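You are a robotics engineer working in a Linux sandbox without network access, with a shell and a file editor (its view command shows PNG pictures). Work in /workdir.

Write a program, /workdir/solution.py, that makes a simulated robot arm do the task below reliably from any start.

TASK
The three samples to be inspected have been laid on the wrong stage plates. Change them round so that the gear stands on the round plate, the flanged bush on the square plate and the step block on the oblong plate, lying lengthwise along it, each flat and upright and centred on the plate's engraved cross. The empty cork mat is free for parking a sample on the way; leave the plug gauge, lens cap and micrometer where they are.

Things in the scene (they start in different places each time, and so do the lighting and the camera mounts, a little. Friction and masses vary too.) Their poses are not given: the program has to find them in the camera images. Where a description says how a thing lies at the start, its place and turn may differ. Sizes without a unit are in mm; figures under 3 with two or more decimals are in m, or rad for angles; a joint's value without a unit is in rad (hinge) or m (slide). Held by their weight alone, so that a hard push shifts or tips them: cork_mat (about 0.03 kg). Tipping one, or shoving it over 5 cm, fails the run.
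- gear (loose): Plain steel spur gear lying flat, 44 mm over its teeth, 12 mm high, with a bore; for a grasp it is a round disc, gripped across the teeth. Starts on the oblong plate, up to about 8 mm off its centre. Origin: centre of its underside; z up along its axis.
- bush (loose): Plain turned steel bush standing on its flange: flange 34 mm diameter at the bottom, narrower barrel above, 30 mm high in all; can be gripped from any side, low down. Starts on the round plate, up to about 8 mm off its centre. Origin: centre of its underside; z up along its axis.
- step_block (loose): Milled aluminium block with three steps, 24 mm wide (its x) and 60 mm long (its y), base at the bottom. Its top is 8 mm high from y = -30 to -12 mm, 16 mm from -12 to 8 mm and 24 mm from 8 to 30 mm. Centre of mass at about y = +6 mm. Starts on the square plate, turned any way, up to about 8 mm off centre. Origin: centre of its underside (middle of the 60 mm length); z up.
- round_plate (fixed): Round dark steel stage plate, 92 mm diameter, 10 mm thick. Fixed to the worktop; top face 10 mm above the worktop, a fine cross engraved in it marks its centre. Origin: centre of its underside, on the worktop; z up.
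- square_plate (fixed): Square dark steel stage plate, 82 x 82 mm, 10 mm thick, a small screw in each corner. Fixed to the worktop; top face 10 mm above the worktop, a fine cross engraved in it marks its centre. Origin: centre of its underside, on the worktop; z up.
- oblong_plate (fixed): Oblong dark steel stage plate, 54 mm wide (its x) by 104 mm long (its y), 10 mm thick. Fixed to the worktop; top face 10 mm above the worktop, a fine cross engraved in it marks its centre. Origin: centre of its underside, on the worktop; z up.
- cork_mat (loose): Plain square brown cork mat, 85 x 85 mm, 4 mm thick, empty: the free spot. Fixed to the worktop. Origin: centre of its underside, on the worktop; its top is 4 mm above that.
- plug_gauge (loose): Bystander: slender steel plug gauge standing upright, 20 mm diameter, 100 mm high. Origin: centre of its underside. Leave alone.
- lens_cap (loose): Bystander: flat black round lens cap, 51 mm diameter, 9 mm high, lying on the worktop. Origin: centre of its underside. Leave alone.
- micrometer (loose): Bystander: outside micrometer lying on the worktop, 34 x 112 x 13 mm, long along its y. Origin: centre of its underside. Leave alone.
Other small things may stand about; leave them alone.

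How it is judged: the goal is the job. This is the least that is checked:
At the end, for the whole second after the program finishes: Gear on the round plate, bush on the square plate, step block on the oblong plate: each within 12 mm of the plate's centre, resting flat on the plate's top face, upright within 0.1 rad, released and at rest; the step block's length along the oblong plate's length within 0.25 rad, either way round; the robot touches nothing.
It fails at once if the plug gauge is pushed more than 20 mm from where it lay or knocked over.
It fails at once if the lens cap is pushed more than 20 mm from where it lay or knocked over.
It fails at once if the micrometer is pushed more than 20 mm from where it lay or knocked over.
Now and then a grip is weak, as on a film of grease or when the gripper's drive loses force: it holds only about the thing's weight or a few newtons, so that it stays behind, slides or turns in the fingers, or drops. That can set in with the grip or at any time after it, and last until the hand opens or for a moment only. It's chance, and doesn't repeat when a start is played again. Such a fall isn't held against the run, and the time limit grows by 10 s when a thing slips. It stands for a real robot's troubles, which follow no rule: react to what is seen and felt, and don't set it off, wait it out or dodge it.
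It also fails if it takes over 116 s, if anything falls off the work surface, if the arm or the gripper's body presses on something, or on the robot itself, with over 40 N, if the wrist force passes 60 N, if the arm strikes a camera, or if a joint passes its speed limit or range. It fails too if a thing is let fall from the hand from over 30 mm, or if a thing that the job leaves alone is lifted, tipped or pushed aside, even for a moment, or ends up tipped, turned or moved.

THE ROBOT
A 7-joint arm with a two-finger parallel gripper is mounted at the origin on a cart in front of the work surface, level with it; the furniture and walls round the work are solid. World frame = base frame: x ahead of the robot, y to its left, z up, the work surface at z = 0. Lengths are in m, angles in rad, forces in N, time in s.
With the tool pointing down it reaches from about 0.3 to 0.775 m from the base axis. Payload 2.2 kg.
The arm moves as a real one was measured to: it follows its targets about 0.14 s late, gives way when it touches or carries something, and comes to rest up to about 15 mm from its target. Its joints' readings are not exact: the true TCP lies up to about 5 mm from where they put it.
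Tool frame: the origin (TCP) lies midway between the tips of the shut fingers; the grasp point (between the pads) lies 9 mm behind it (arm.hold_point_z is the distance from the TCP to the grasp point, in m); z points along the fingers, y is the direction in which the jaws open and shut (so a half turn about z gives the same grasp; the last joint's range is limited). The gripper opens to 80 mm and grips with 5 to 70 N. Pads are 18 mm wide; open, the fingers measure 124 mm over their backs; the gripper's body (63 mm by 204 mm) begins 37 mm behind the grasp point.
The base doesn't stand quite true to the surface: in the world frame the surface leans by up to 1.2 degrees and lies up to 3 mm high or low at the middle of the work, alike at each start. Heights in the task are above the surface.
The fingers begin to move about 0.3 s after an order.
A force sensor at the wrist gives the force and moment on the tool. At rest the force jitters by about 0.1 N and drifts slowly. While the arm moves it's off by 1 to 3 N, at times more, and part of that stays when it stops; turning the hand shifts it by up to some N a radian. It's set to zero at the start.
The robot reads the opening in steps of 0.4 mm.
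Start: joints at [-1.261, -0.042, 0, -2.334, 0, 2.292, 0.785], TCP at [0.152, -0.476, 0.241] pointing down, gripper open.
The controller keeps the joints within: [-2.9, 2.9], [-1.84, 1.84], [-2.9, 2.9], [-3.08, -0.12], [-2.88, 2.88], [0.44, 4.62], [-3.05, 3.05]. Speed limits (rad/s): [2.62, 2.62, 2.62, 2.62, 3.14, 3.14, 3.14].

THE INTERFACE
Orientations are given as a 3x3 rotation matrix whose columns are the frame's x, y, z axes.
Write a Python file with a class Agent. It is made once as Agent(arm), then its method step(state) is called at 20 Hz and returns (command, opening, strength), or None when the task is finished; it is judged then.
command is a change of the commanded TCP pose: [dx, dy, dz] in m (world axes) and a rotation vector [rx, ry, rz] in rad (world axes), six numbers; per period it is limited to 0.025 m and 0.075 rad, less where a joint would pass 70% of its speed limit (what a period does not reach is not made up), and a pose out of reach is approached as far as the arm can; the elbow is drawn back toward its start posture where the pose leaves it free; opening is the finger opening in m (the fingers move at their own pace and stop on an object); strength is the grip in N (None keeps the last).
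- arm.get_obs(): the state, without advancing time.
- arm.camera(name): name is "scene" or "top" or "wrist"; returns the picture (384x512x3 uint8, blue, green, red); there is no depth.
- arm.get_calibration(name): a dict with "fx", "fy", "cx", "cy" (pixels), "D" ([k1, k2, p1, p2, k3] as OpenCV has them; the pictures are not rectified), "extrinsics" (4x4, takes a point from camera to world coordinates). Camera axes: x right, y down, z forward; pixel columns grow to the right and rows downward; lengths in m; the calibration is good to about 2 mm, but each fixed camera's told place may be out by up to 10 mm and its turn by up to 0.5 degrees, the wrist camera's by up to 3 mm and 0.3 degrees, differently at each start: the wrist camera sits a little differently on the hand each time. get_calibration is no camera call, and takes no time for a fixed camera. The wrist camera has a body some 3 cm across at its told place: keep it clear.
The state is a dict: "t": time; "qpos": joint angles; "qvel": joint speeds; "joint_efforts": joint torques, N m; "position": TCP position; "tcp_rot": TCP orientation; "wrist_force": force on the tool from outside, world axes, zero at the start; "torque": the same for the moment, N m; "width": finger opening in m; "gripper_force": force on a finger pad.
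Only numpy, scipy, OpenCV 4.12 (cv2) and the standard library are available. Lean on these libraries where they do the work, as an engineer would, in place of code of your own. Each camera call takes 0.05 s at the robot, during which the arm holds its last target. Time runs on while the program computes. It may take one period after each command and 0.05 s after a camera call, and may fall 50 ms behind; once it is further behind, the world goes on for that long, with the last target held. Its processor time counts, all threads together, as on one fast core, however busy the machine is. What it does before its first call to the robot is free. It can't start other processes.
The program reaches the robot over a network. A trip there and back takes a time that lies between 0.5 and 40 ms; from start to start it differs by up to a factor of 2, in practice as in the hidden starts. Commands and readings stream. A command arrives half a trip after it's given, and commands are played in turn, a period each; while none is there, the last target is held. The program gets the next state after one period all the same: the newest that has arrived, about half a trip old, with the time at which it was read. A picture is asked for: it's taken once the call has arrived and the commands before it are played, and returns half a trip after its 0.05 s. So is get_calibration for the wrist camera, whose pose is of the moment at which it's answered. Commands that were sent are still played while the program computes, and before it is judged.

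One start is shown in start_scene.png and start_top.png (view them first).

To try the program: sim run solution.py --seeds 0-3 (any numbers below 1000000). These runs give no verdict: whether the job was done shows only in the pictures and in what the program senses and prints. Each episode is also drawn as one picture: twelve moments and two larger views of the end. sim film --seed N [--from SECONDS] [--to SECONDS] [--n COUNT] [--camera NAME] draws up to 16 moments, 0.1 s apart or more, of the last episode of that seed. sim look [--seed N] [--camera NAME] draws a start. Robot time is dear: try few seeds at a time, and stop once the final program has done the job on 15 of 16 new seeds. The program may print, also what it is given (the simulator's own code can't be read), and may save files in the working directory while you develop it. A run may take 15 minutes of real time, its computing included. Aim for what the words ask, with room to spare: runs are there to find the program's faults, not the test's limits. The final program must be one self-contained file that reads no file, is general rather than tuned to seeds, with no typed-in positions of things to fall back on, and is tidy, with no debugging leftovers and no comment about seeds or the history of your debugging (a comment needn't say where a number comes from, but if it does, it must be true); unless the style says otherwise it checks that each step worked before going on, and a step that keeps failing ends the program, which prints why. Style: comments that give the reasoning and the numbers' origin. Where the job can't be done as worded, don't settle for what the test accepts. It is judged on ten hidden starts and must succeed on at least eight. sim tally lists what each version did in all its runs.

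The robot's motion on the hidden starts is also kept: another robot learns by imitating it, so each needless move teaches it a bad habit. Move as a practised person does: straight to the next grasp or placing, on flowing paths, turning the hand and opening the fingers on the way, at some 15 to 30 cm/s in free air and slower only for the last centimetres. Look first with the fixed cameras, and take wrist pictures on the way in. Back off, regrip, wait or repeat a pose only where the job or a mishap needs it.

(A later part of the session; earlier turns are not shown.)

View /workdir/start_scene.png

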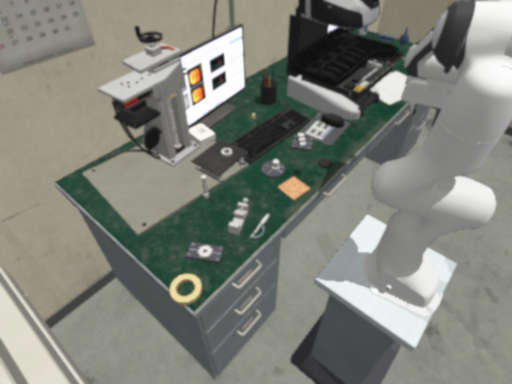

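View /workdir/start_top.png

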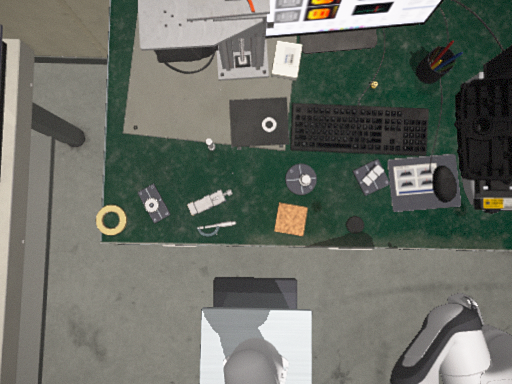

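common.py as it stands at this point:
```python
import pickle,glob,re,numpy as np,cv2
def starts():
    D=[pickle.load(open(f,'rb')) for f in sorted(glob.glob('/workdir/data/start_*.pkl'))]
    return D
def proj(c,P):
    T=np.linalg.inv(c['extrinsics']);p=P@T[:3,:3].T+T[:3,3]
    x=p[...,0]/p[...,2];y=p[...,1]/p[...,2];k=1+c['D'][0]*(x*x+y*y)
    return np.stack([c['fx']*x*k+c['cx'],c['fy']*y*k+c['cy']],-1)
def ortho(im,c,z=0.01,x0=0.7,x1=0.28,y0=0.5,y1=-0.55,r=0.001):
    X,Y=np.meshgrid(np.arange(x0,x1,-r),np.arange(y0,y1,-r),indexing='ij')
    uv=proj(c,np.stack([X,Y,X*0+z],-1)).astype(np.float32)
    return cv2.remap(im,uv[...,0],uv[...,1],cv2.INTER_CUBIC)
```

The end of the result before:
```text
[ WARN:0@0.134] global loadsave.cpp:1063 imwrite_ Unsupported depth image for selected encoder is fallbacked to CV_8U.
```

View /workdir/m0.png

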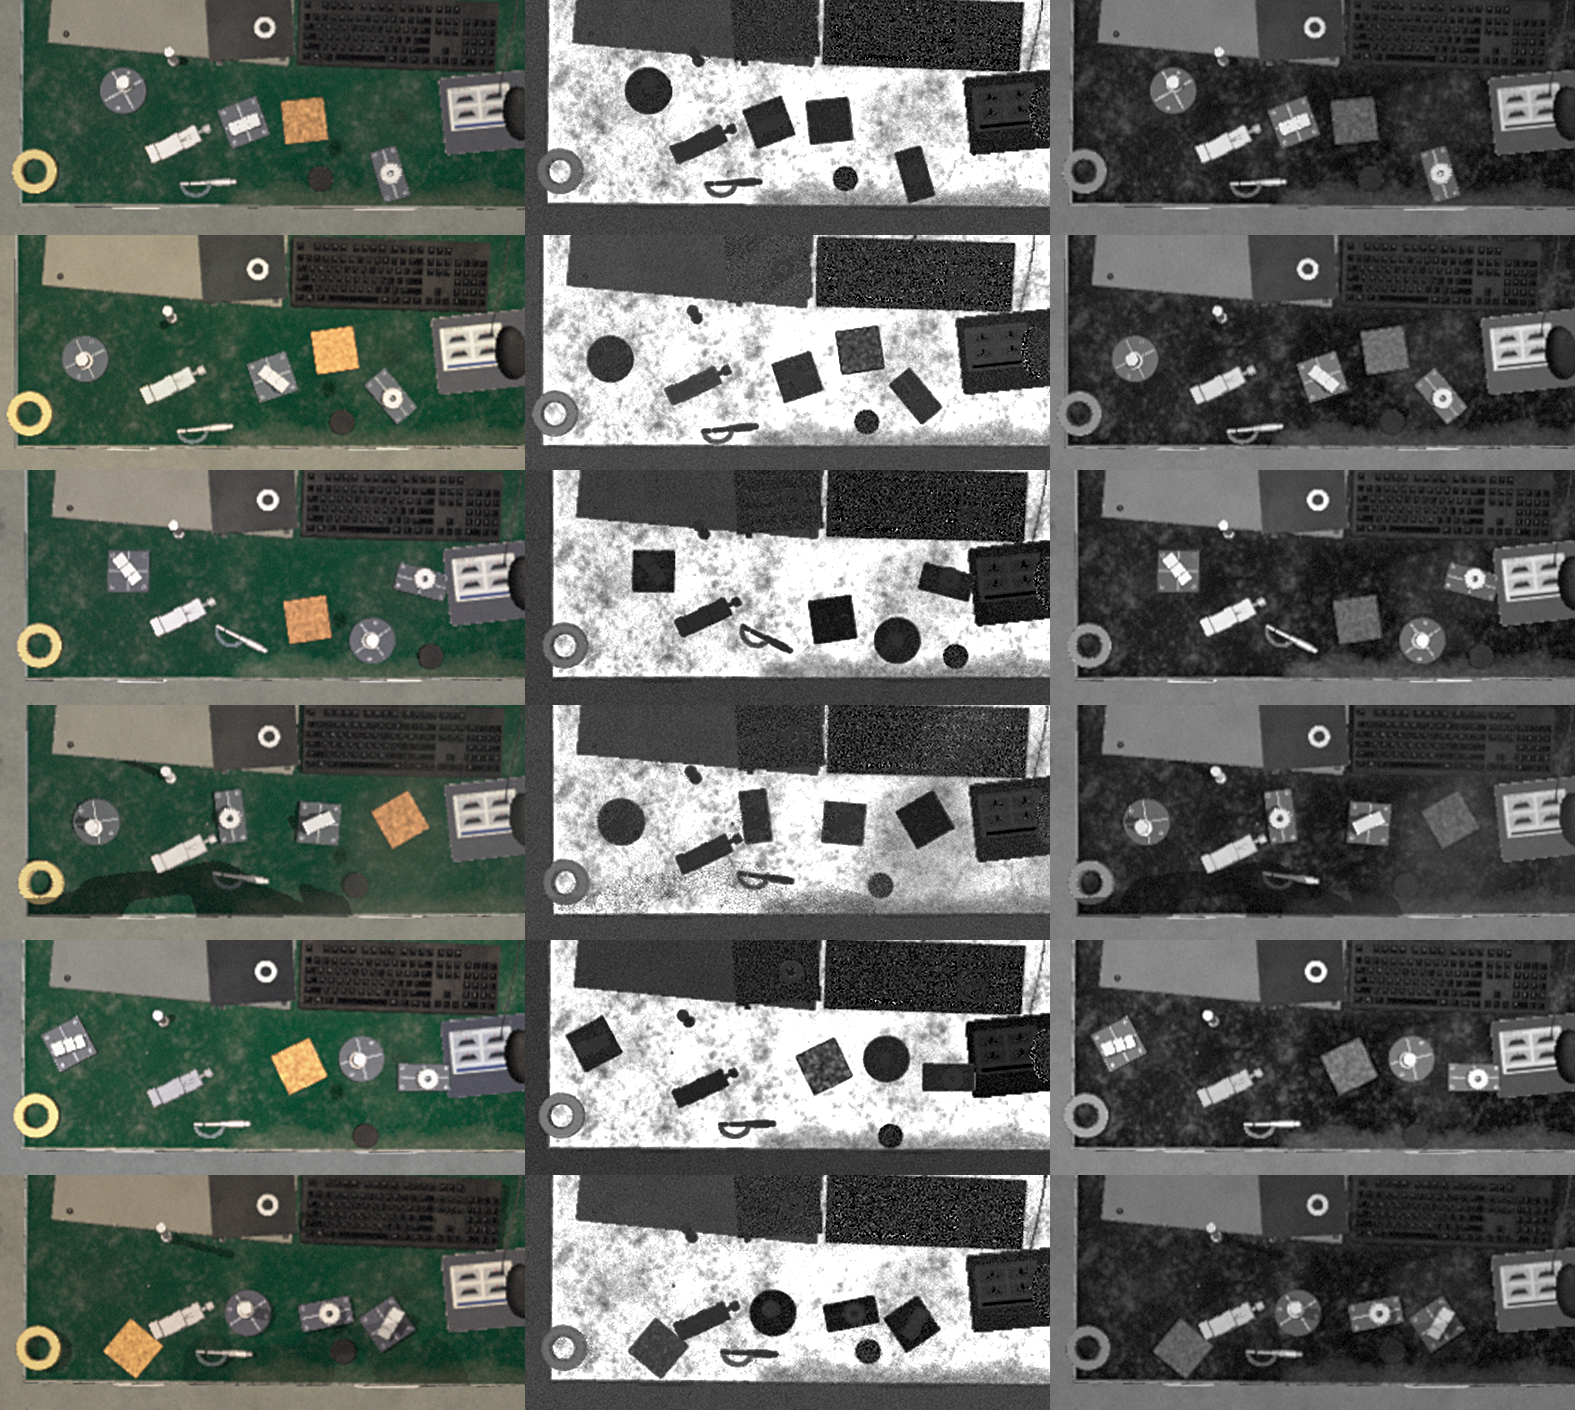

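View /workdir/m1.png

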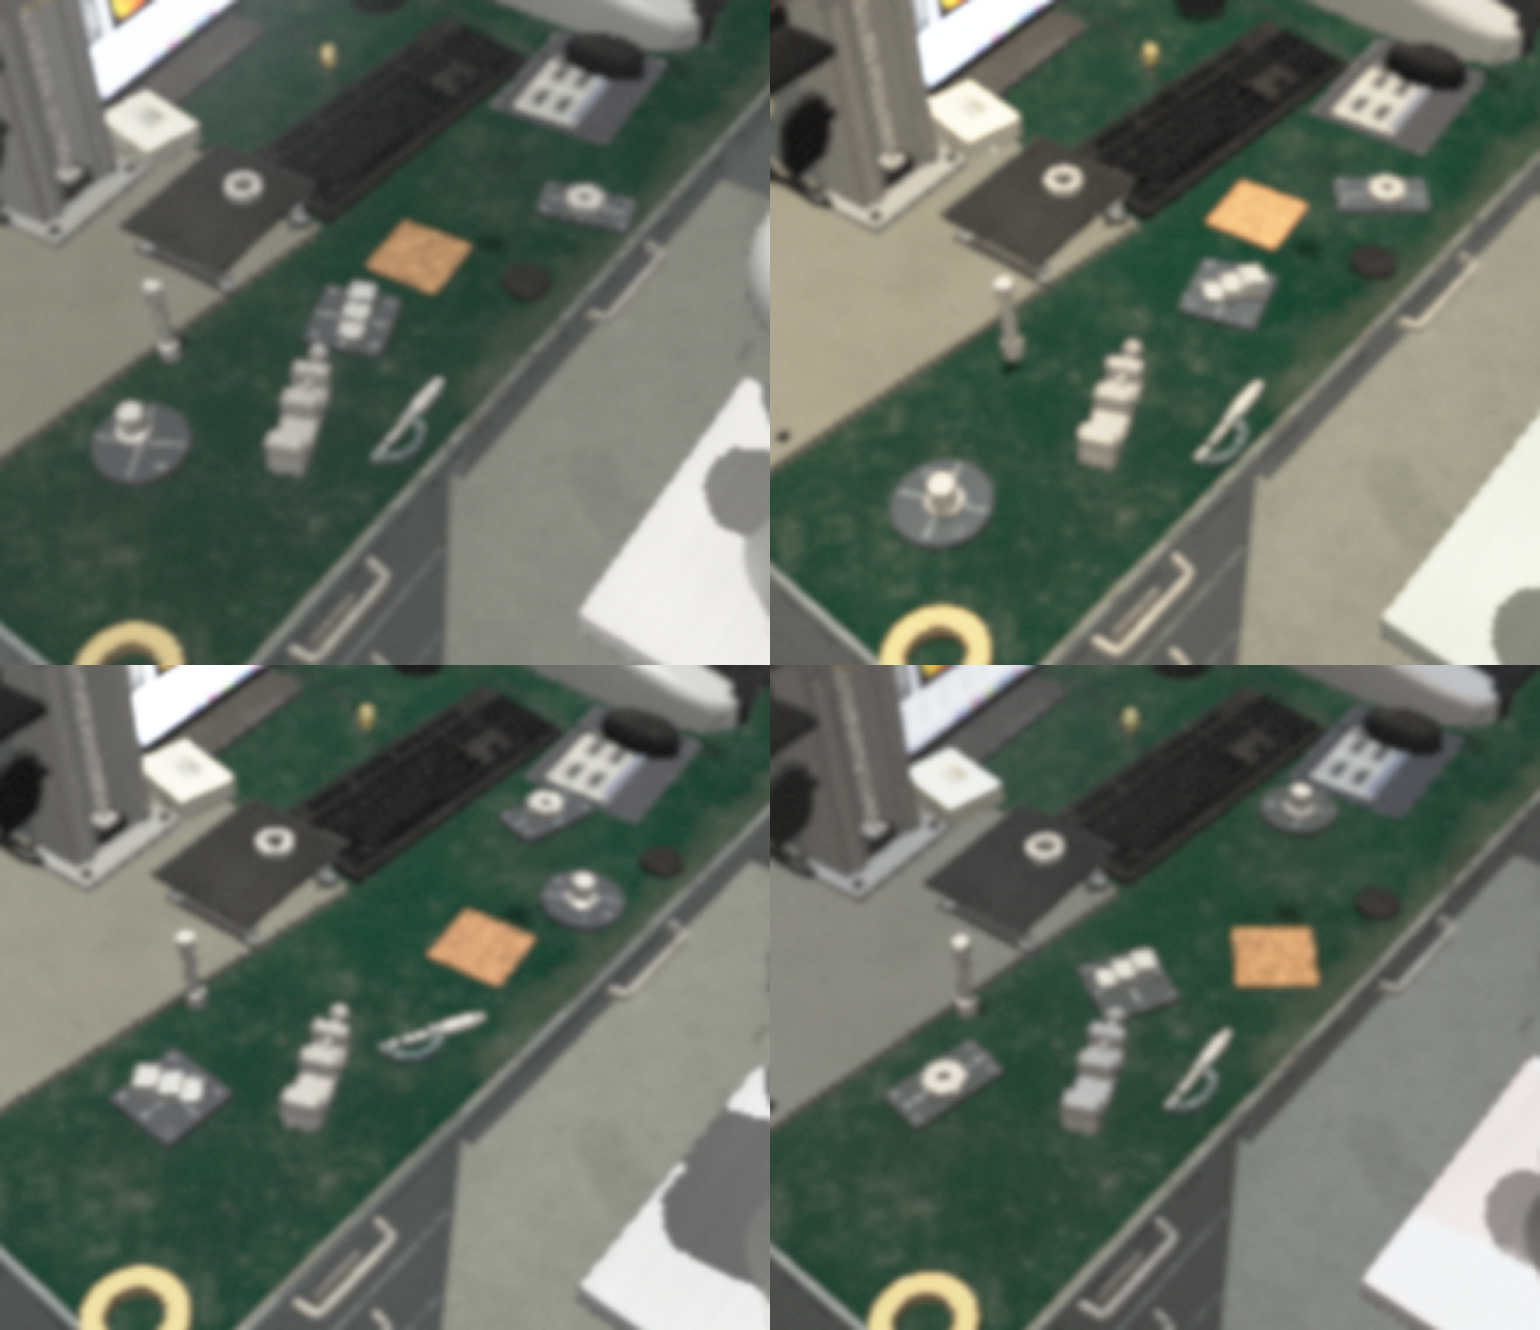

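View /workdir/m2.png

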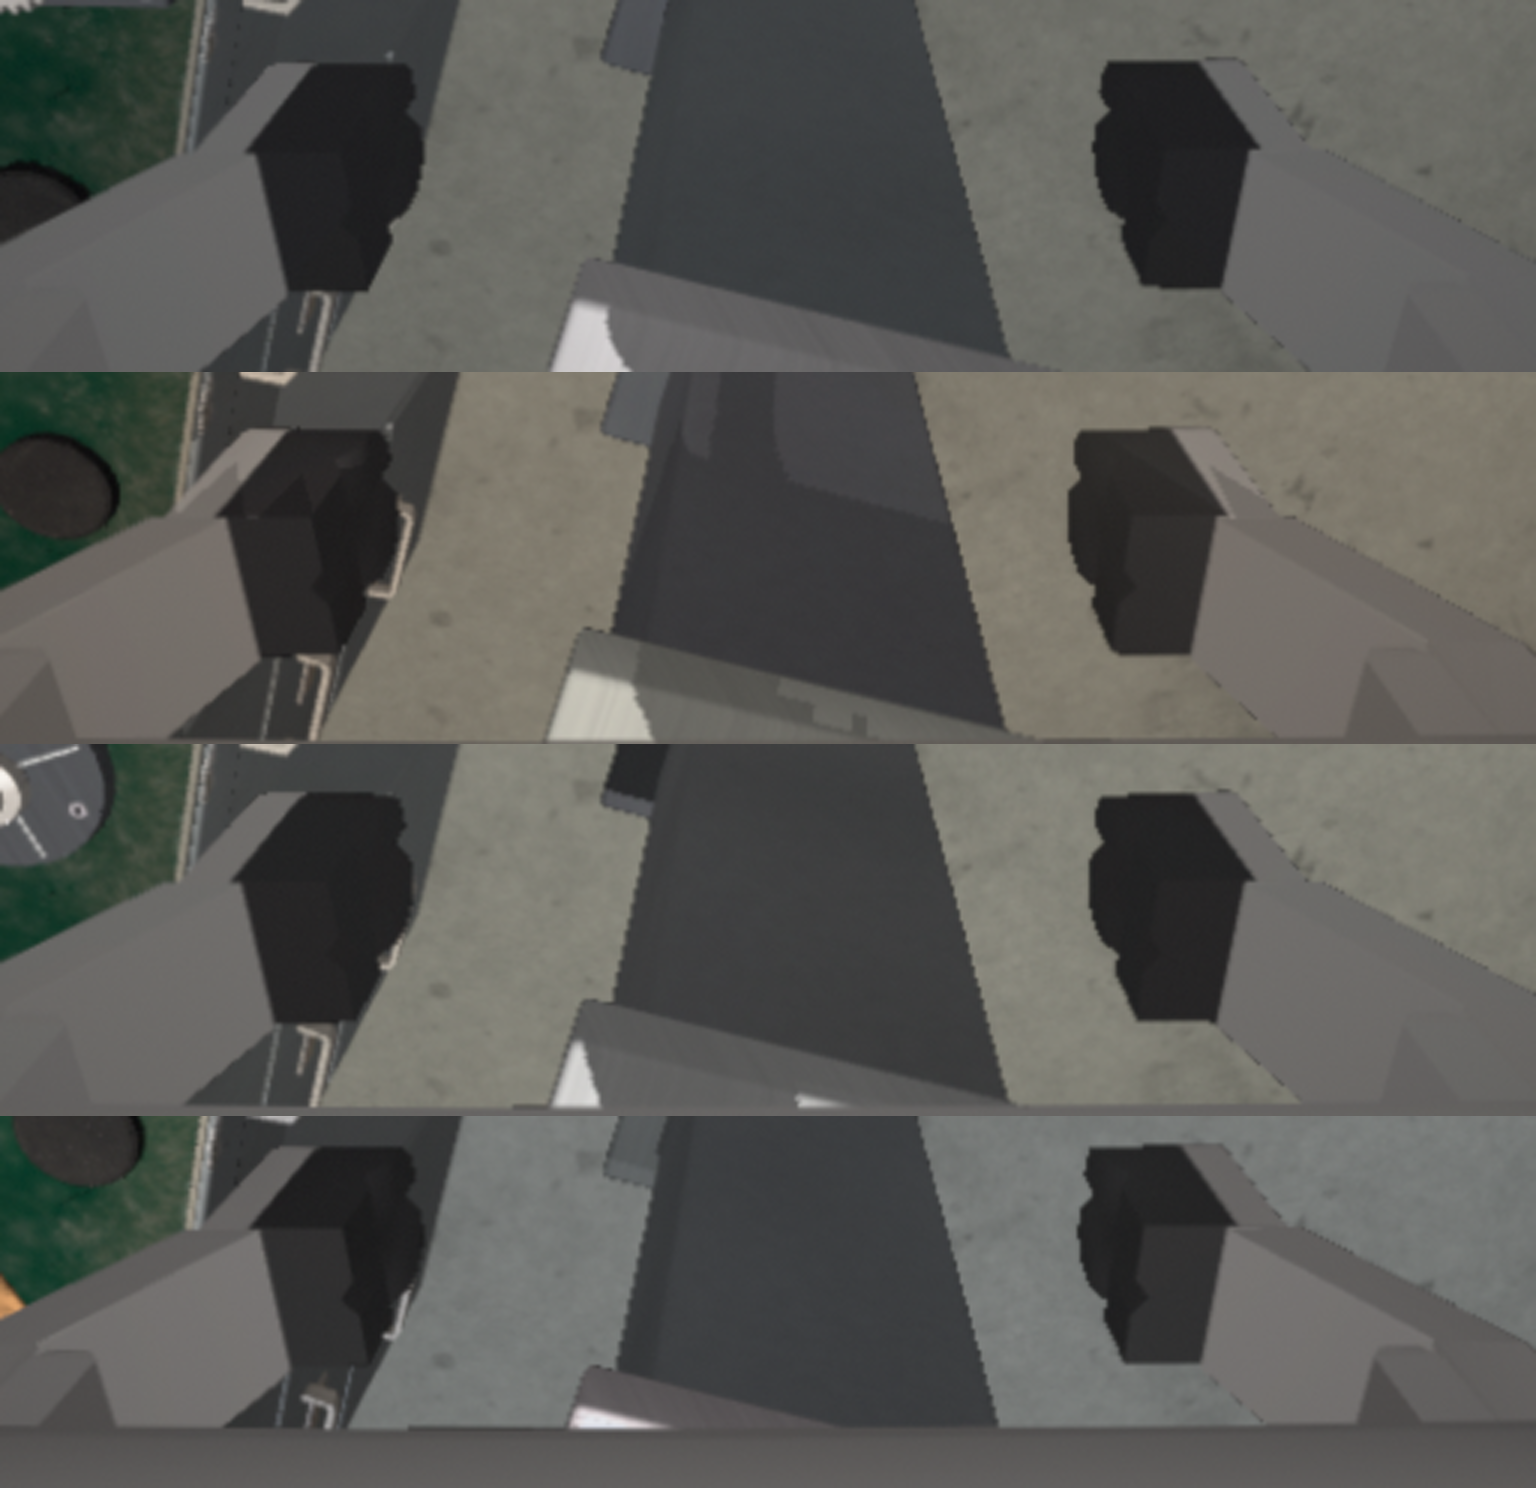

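```bash
cd /workdir; cat > vis.py <<'E'
import cv2
import numpy as np
from scipy.optimize import least_squares
from scipy.spatial.transform import Rotation

cv2.setNumThreads(1)
OUTLINE = {"round": None, "square": (0.082, 0.082), "oblong": (0.104, 0.054), "mat": (0.085, 0.085)}
ROUND_RADIUS=0.046
def rot2(a):
    return np.array([[np.cos(a), -np.sin(a)], [np.sin(a), np.cos(a)]])

class View:
    def __init__(self, image, calib, pose=None):
        self.image, self.calib = image, calib
        self.pose = np.array(calib["extrinsics"] if pose is None else pose, float)
        self.eye = self.pose[:3, 3]
    def project(self, points):
        c = self.calib
        p = (points - self.eye) @ self.pose[:3, :3]
        xy = p[..., :2] / np.maximum(p[..., 2:], 1e-3)
        r2 = np.minimum((xy ** 2).sum(-1, keepdims=True), 3.0)
        return xy * (1 + c["D"][0] * r2) * (c["fx"], c["fy"]) + (c["cx"], c["cy"])
    def plan(self, grid, z):
        uv = self.project(np.dstack([grid.xy, np.full(grid.shape, z)])).astype(np.float32)
        return cv2.remap(self.image, uv, None, cv2.INTER_LINEAR).astype(np.float32)

class Grid:
    def __init__(self, low, high, cell):
        self.low, self.cell = np.array(low, float), cell
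        self.xy = np.dstack(np.meshgrid(*(np.arange(a, b + cell / 2, cell) for a, b in zip(low, high)), indexing="ij"))
        self.shape = self.xy.shape[:2]

def not_green(bgr):
    b, g, r = np.moveaxis(bgr, -1, 0)
    return np.clip((0.17 - (g - (r + b) / 2) / (g + 10)) / 0.10, 0, 1)
def corkness(bgr):
    b, g, r = np.moveaxis(bgr, -1, 0)
    return np.clip(((r - b) / (r + 10) - 0.2) / 0.15, 0, 1) * (r > g)

def outside(kind, xy, yaw):
    if kind == "round":
        return np.linalg.norm(xy, axis=-1) - ROUND_RADIUS
    return (np.abs(xy @ rot2(yaw)) - np.array(OUTLINE[kind]) / 2).max(-1)

CELL=0.002
def _stencils(kind):
    xy = Grid((-0.068,)*2, (0.068,)*2, CELL).xy
    period = {"round": 1e-3, "oblong": np.pi}.get(kind, np.pi / 2)
    out = []
    for yaw in np.arange(0, period, np.radians(6)):
        d = outside(kind, xy, yaw)
        rim, halo, face = (d < 0) & (d > -0.008), (d > 0) & (d < 0.008), d < 0
        out.append((yaw, (0.7*rim / rim.sum() + 0.3*face/face.sum() - halo / halo.sum()).astype(np.float32)))
    return out
STENCILS = {k: _stencils(k) for k in OUTLINE}

def match_outline(kind, mask, grid, yaws=None):
    best=(-9,)
    for yaw, st in STENCILS[kind]:
        s = cv2.matchTemplate(mask, st, cv2.TM_CCORR)
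        i = np.unravel_index(s.argmax(), s.shape)
        if s[i] > best[0]:
            h=st.shape[0]//2
            best = (float(s[i]), grid.xy[i[0]+h, i[1]+h], yaw)
    return best

def disc_contrast(gray, r_in, r0, r1):
    r = np.linalg.norm(Grid((-r1,)*2, (r1,)*2, CELL).xy, axis=-1)
    a, b = r <= r_in, (r >= r0) & (r <= r1)
    return cv2.filter2D(gray, -1, (a / a.sum() - b / b.sum()).astype(np.float32), borderType=cv2.BORDER_REPLICATE)

WORK = Grid((0.28, -0.56), (0.74, 0.56), CELL)
def survey(top, scene):
    plan = top.plan(WORK, 0.01)
    solid, cork = not_green(plan), corkness(plan)
    steel = solid * (1 - cork)
    out={}
    def peaks(score, n, gap):
        score=score.copy(); res=[]
        for _ in range(n):
            i=np.unravel_index(score.argmax(), score.shape); res.append(WORK.xy[i])
            cv2.circle(score,(int(i[1]),int(i[0])),int(gap/CELL),-1e9,-1)
        return res
    def near(kind, mask_fn, xy):
        g = Grid(xy-0.084, xy+0.084, CELL)
        return match_outline(kind, mask_fn(top.plan(g, 0.01)), g)
    out['mat']=near('mat', corkness, peaks(disc_contrast(cork,0.04,0.062,0.07),1,0.05)[0])
    cands = peaks(disc_contrast(steel,0.03,0.056,0.068),7,0.06)
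    fits=[]
    for xy in cands:
        g = Grid(xy-0.088, xy+0.088, CELL); p=top.plan(g,0.01); m=not_green(p)*(1-corkness(p))
        fits.append([match_outline(k,m,g) for k in ('round','square','oblong')])
    from scipy.optimize import linear_sum_assignment
    S=np.array([[f[0] for f in r] for r in fits])
    for i,j in zip(*linear_sum_assignment(-S)): out[('round','square','oblong')[j]]=fits[i][j]
    a=disc_contrast(top.plan(WORK,0.1).min(2),0.007,0.014,0.02)
    b=disc_contrast(scene.plan(WORK,0.1).min(2),0.007,0.016,0.024)
    b=cv2.dilate(b,cv2.getStructuringElement(cv2.MORPH_ELLIPSE,(25,25)))
    s=np.minimum(a,2*b)
    for k in ('round','square','oblong'): s[np.linalg.norm(WORK.xy-out[k][1],axis=-1)<0.05]=0
    pk=peaks(s,3,0.03)
    idx=lambda p:tuple(np.round((p-WORK.low)/CELL).astype(int))
    return out,S,[(p.round(3),round(a[idx(p)]),round(b[idx(p)])) for p in pk]
E
cat > t1.py <<'E'
from common import starts
from vis import *
import time
np.set_printoptions(precision=2,suppress=True,linewidth=200)
for d in starts():
    t=time.process_time()
    o,S,g=survey(View(*d['top']),View(*d['scene']))
    print(round(time.process_time()-t,2),{k:(round(v[0],2),tuple(v[1].round(2).tolist())) for k,v in o.items()})
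    print('    ',np.sort(S,0)[::-1][:4].T.ravel(),[(p.tolist(),a,b) for p,a,b in g])
E
python3 t1.py
```

```text
0.25 {'mat': (0.87, (0.51, -0.11)), 'round': (0.85, (0.57, 0.25)), 'square': (0.85, (0.51, 0.01)), 'oblong': (0.83, (0.4, -0.28))}
     [0.85 0.57 0.31 0.3  0.85 0.56 0.48 0.47 0.83 0.5  0.46 0.46] [([0.448, 0.186], 113, 59), ([0.628, 0.15], 119, 56), ([0.668, -0.014], 101, 50)]
0.23 {'mat': (0.81, (0.52, -0.17)), 'round': (0.86, (0.5, 0.33)), 'square': (0.92, (0.47, -0.04)), 'oblong': (0.88, (0.43, -0.28))}
     [0.86 0.58 0.31 0.29 0.92 0.57 0.48 0.48 0.88 0.5  0.48 0.47] [([0.582, 0.152], 157, 76), ([0.434, 0.196], 106, 79), ([0.65, -0.02], 102, 59)]
0.23 {'mat': (0.83, (0.45, -0.11)), 'round': (0.89, (0.41, -0.24)), 'square': (0.85, (0.55, 0.24)), 'oblong': (0.67, (0.53, -0.34))}
     [0.89 0.59 0.32 0.3  0.85 0.58 0.46 0.43 0.67 0.5  0.48 0.47] [([0.624, 0.142], 139, 69), ([0.442, 0.178], 119, 82), ([0.658, -0.04], 107, 64)]
0.22 {'mat': (0.86, (0.42, -0.1)), 'square': (0.87, (0.51, 0.03)), 'oblong': (0.87, (0.56, 0.24)), 'round': (0.91, (0.53, -0.32))}
     [0.91 0.56 0.31 0.3  0.87 0.61 0.48 0.48 0.87 0.51 0.46 0.46] [([0.614, 0.154], 143, 72), ([0.646, -0.022], 115, 58), ([0.676, -0.02], 114, 60)]
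0.22 {'mat': (0.86, (0.5, -0.28)), 'round': (0.91, (0.51, 0.26)), 'square': (0.9, (0.42, -0.17)), 'oblong': (0.89, (0.46, -0.04))}
     [0.91 0.56 0.31 0.3  0.9  0.59 0.48 0.46 0.89 0.51 0.48 0.46] [([0.588, 0.196], 160, 78), ([0.658, -0.038], 119, 70), ([0.68, -0.016], 103, 73)]
0.22 {'mat': (0.82, (0.49, -0.19)), 'round': (0.84, (0.54, 0.23)), 'square': (0.88, (0.49, -0.03)), 'oblong': (0.78, (0.55, -0.32))}
     [0.84 0.6  0.32 0.3  0.88 0.56 0.49 0.47 0.78 0.48 0.48 0.46] [([0.628, 0.168], 120, 58), ([0.448, 0.188], 108, 57), ([0.664, -0.024], 100, 59)]
0.22 {'mat': (0.84, (0.51, -0.13)), 'round': (0.85, (0.44, 0.3)), 'square': (0.83, (0.49, 0.01)), 'oblong': (0.82, (0.48, -0.25))}
     [0.85 0.56 0.32 0.3  0.83 0.56 0.47 0.46 0.82 0.5  0.5  0.47] [([0.624, 0.126], 135, 97), ([0.656, -0.028], 108, 57), ([0.48, 0.076], 100, 71)]
0.22 {'mat': (0.8, (0.49, 0.05)), 'round': (0.85, (0.58, 0.35)), 'square': (0.91, (0.51, -0.1)), 'oblong': (0.74, (0.54, -0.33))}
     [0.85 0.58 0.31 0.3  0.91 0.57 0.46 0.43 0.74 0.5  0.48 0.47] [([0.628, 0.162], 137, 71), ([0.664, -0.014], 119, 58), ([0.444, 0.184], 101, 78)]
0.22 {'mat': (0.81, (0.47, 0.02)), 'square': (0.86, (0.42, -0.18)), 'oblong': (0.83, (0.53, 0.35)), 'round': (0.75, (0.55, -0.33))}
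     [0.75 0.55 0.32 0.32 0.86 0.51 0.47 0.45 0.83 0.5  0.48 0.46] [([0.634, 0.154], 146, 79), ([0.688, -0.01], 117, 60), ([0.668, -0.034], 103, 56)]
0.24 {'mat': (0.78, (0.57, 0.29)), 'round': (0.94, (0.52, -0.07)), 'square': (0.88, (0.4, -0.16)), 'oblong': (0.73, (0.52, -0.34))}
     [0.94 0.58 0.32 0.31 0.88 0.59 0.47 0.45 0.73 0.51 0.49 0.46] [([0.622, 0.116], 136, 85), ([0.668, -0.016], 115, 60), ([0.674, -0.046], 106, 53)]
0.23 {'mat': (0.78, (0.54, 0.21)), 'round': (0.89, (0.45, -0.19)), 'square': (0.86, (0.5, -0.06)), 'oblong': (0.74, (0.54, -0.33))}
     [0.89 0.56 0.3  0.29 0.86 0.58 0.47 0.43 0.74 0.49 0.49 0.47] [([0.596, 0.138], 130, 65), ([0.442, 0.188], 103, 65), ([0.668, -0.008], 100, 53)]
0.23 {'mat': (0.81, (0.56, 0.28)), 'round': (0.88, (0.43, 0.02)), 'oblong': (0.85, (0.54, -0.14)), 'square': (0.82, (0.45, -0.33))}
     [0.88 0.56 0.32 0.3  0.82 0.58 0.48 0.47 0.85 0.5  0.48 0.46] [([0.612, 0.128], 111, 70), ([0.43, 0.184], 105, 61), ([0.654, -0.012], 96, 61)]
0.22 {'mat': (0.82, (0.45, -0.07)), 'square': (0.9, (0.56, 0.04)), 'oblong': (0.86, (0.56, 0.3)), 'round': (0.72, (0.53, -0.33))}
     [0.72 0.59 0.31 0.3  0.9  0.48 0.47 0.47 0.86 0.51 0.47 0.47] [([0.586, 0.162], 146, 70), ([0.48, 0.086], 119, 82), ([0.656, -0.024], 119, 70)]
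0.22 {'mat': (0.78, (0.55, 0.37)), 'round': (0.88, (0.46, -0.3)), 'square': (0.86, (0.51, -0.17)), 'oblong': (0.86, (0.49, 0.02))}
     [0.88 0.57 0.32 0.3  0.86 0.58 0.48 0.47 0.86 0.49 0.48 0.46] [([0.626, 0.152], 140, 70), ([0.45, 0.19], 110, 79), ([0.668, -0.032], 105, 64)]
0.22 {'mat': (0.81, (0.49, -0.11)), 'round': (0.89, (0.51, -0.23)), 'square': (0.85, (0.48, 0.02)), 'oblong': (0.86, (0.55, 0.25))}
     [0.89 0.55 0.31 0.3  0.85 0.58 0.47 0.47 0.86 0.5  0.46 0.46] [([0.476, 0.088], 114, 67), ([0.438, 0.194], 103, 70), ([0.62, 0.126], 103, 89)]
0.23 {'mat': (0.79, (0.49, 0.26)), 'round': (0.91, (0.45, -0.14)), 'square': (0.87, (0.49, -0.31)), 'oblong': (0.86, (0.53, 0.01))}
     [0.91 0.57 0.31 0.29 0.87 0.59 0.48 0.47 0.86 0.5  0.49 0.47] [([0.584, 0.14], 186, 102), ([0.66, -0.032], 112, 71), ([0.48, 0.084], 105, 81)]
0.22 {'mat': (0.81, (0.47, -0.12)), 'round': (0.86, (0.47, 0.31)), 'square': (0.85, (0.48, 0.02)), 'oblong': (0.67, (0.52, -0.33))}
     [0.86 0.56 0.31 0.3  0.85 0.57 0.46 0.45 0.67 0.5  0.47 0.45] [([0.572, 0.222], 173, 87), ([0.664, -0.006], 101, 59), ([0.66, -0.036], 96, 59)]
0.23 {'mat': (0.83, (0.4, -0.13)), 'round': (0.9, (0.48, -0.0)), 'square': (0.86, (0.42, 0.28)), 'oblong': (0.88, (0.46, -0.3))}
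     [0.9  0.56 0.31 0.3  0.86 0.59 0.47 0.47 0.88 0.5  0.49 0.45] [([0.594, 0.162], 154, 75), ([0.474, 0.072], 120, 138), ([0.65, -0.034], 116, 58)]
0.22 {'mat': (0.88, (0.48, -0.08)), 'round': (0.9, (0.51, -0.22)), 'square': (0.86, (0.44, 0.3)), 'oblong': (0.92, (0.54, 0.03))}
     [0.9  0.58 0.31 0.29 0.86 0.59 0.48 0.47 0.92 0.5  0.47 0.46] [([0.622, 0.176], 126, 61), ([0.482, 0.086], 110, 70), ([0.444, 0.19], 110, 70)]
0.22 {'mat': (0.82, (0.52, -0.3)), 'round': (0.76, (0.52, 0.31)), 'square': (0.89, (0.51, -0.14)), 'oblong': (0.84, (0.53, 0.04))}
     [0.76 0.56 0.32 0.3  0.89 0.54 0.47 0.46 0.84 0.49 0.48 0.45] [([0.6, 0.154], 136, 66), ([0.476, 0.07], 110, 67), ([0.424, 0.17], 103, 74)]
0.22 {'mat': (0.8, (0.46, -0.04)), 'round': (0.88, (0.43, -0.29)), 'square': (0.83, (0.51, -0.18)), 'oblong': (0.75, (0.49, 0.3))}
     [0.88 0.57 0.31 0.3  0.83 0.57 0.46 0.46 0.75 0.48 0.48 0.47] [([0.612, 0.184], 161, 77), ([0.666, -0.022], 109, 78), ([0.694, -0.01], 99, 78)]
0.22 {'mat': (0.87, (0.44, -0.07)), 'round': (0.91, (0.54, 0.01)), 'square': (0.84, (0.51, 0.36)), 'oblong': (0.71, (0.51, -0.33))}
     [0.91 0.59 0.29 0.29 0.84 0.6  0.46 0.4  0.71 0.49 0.48 0.47] [([0.586, 0.16], 131, 62), ([0.662, -0.018], 111, 55), ([0.486, 0.088], 107, 53)]
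0.21 {'mat': (0.82, (0.5, -0.1)), 'round': (0.88, (0.51, -0.22)), 'square': (0.79, (0.54, 0.36)), 'oblong': (0.73, (0.48, -0.34))}
     [0.88 0.55 0.31 0.3  0.79 0.58 0.47 0.45 0.73 0.49 0.49 0.46] [([0.582, 0.17], 161, 72), ([0.654, -0.026], 113, 55), ([0.44, 0.182], 94, 72)]
0.22 {'mat': (0.8, (0.4, 0.23)), 'round': (0.85, (0.48, 0.01)), 'square': (0.81, (0.45, -0.27)), 'oblong': (0.86, (0.47, -0.15))}
     [0.85 0.58 0.32 0.3  0.81 0.57 0.47 0.47 0.86 0.5  0.47 0.46] [([0.628, 0.166], 110, 56), ([0.656, -0.032], 94, 51), ([0.444, 0.18], 90, 45)]
```

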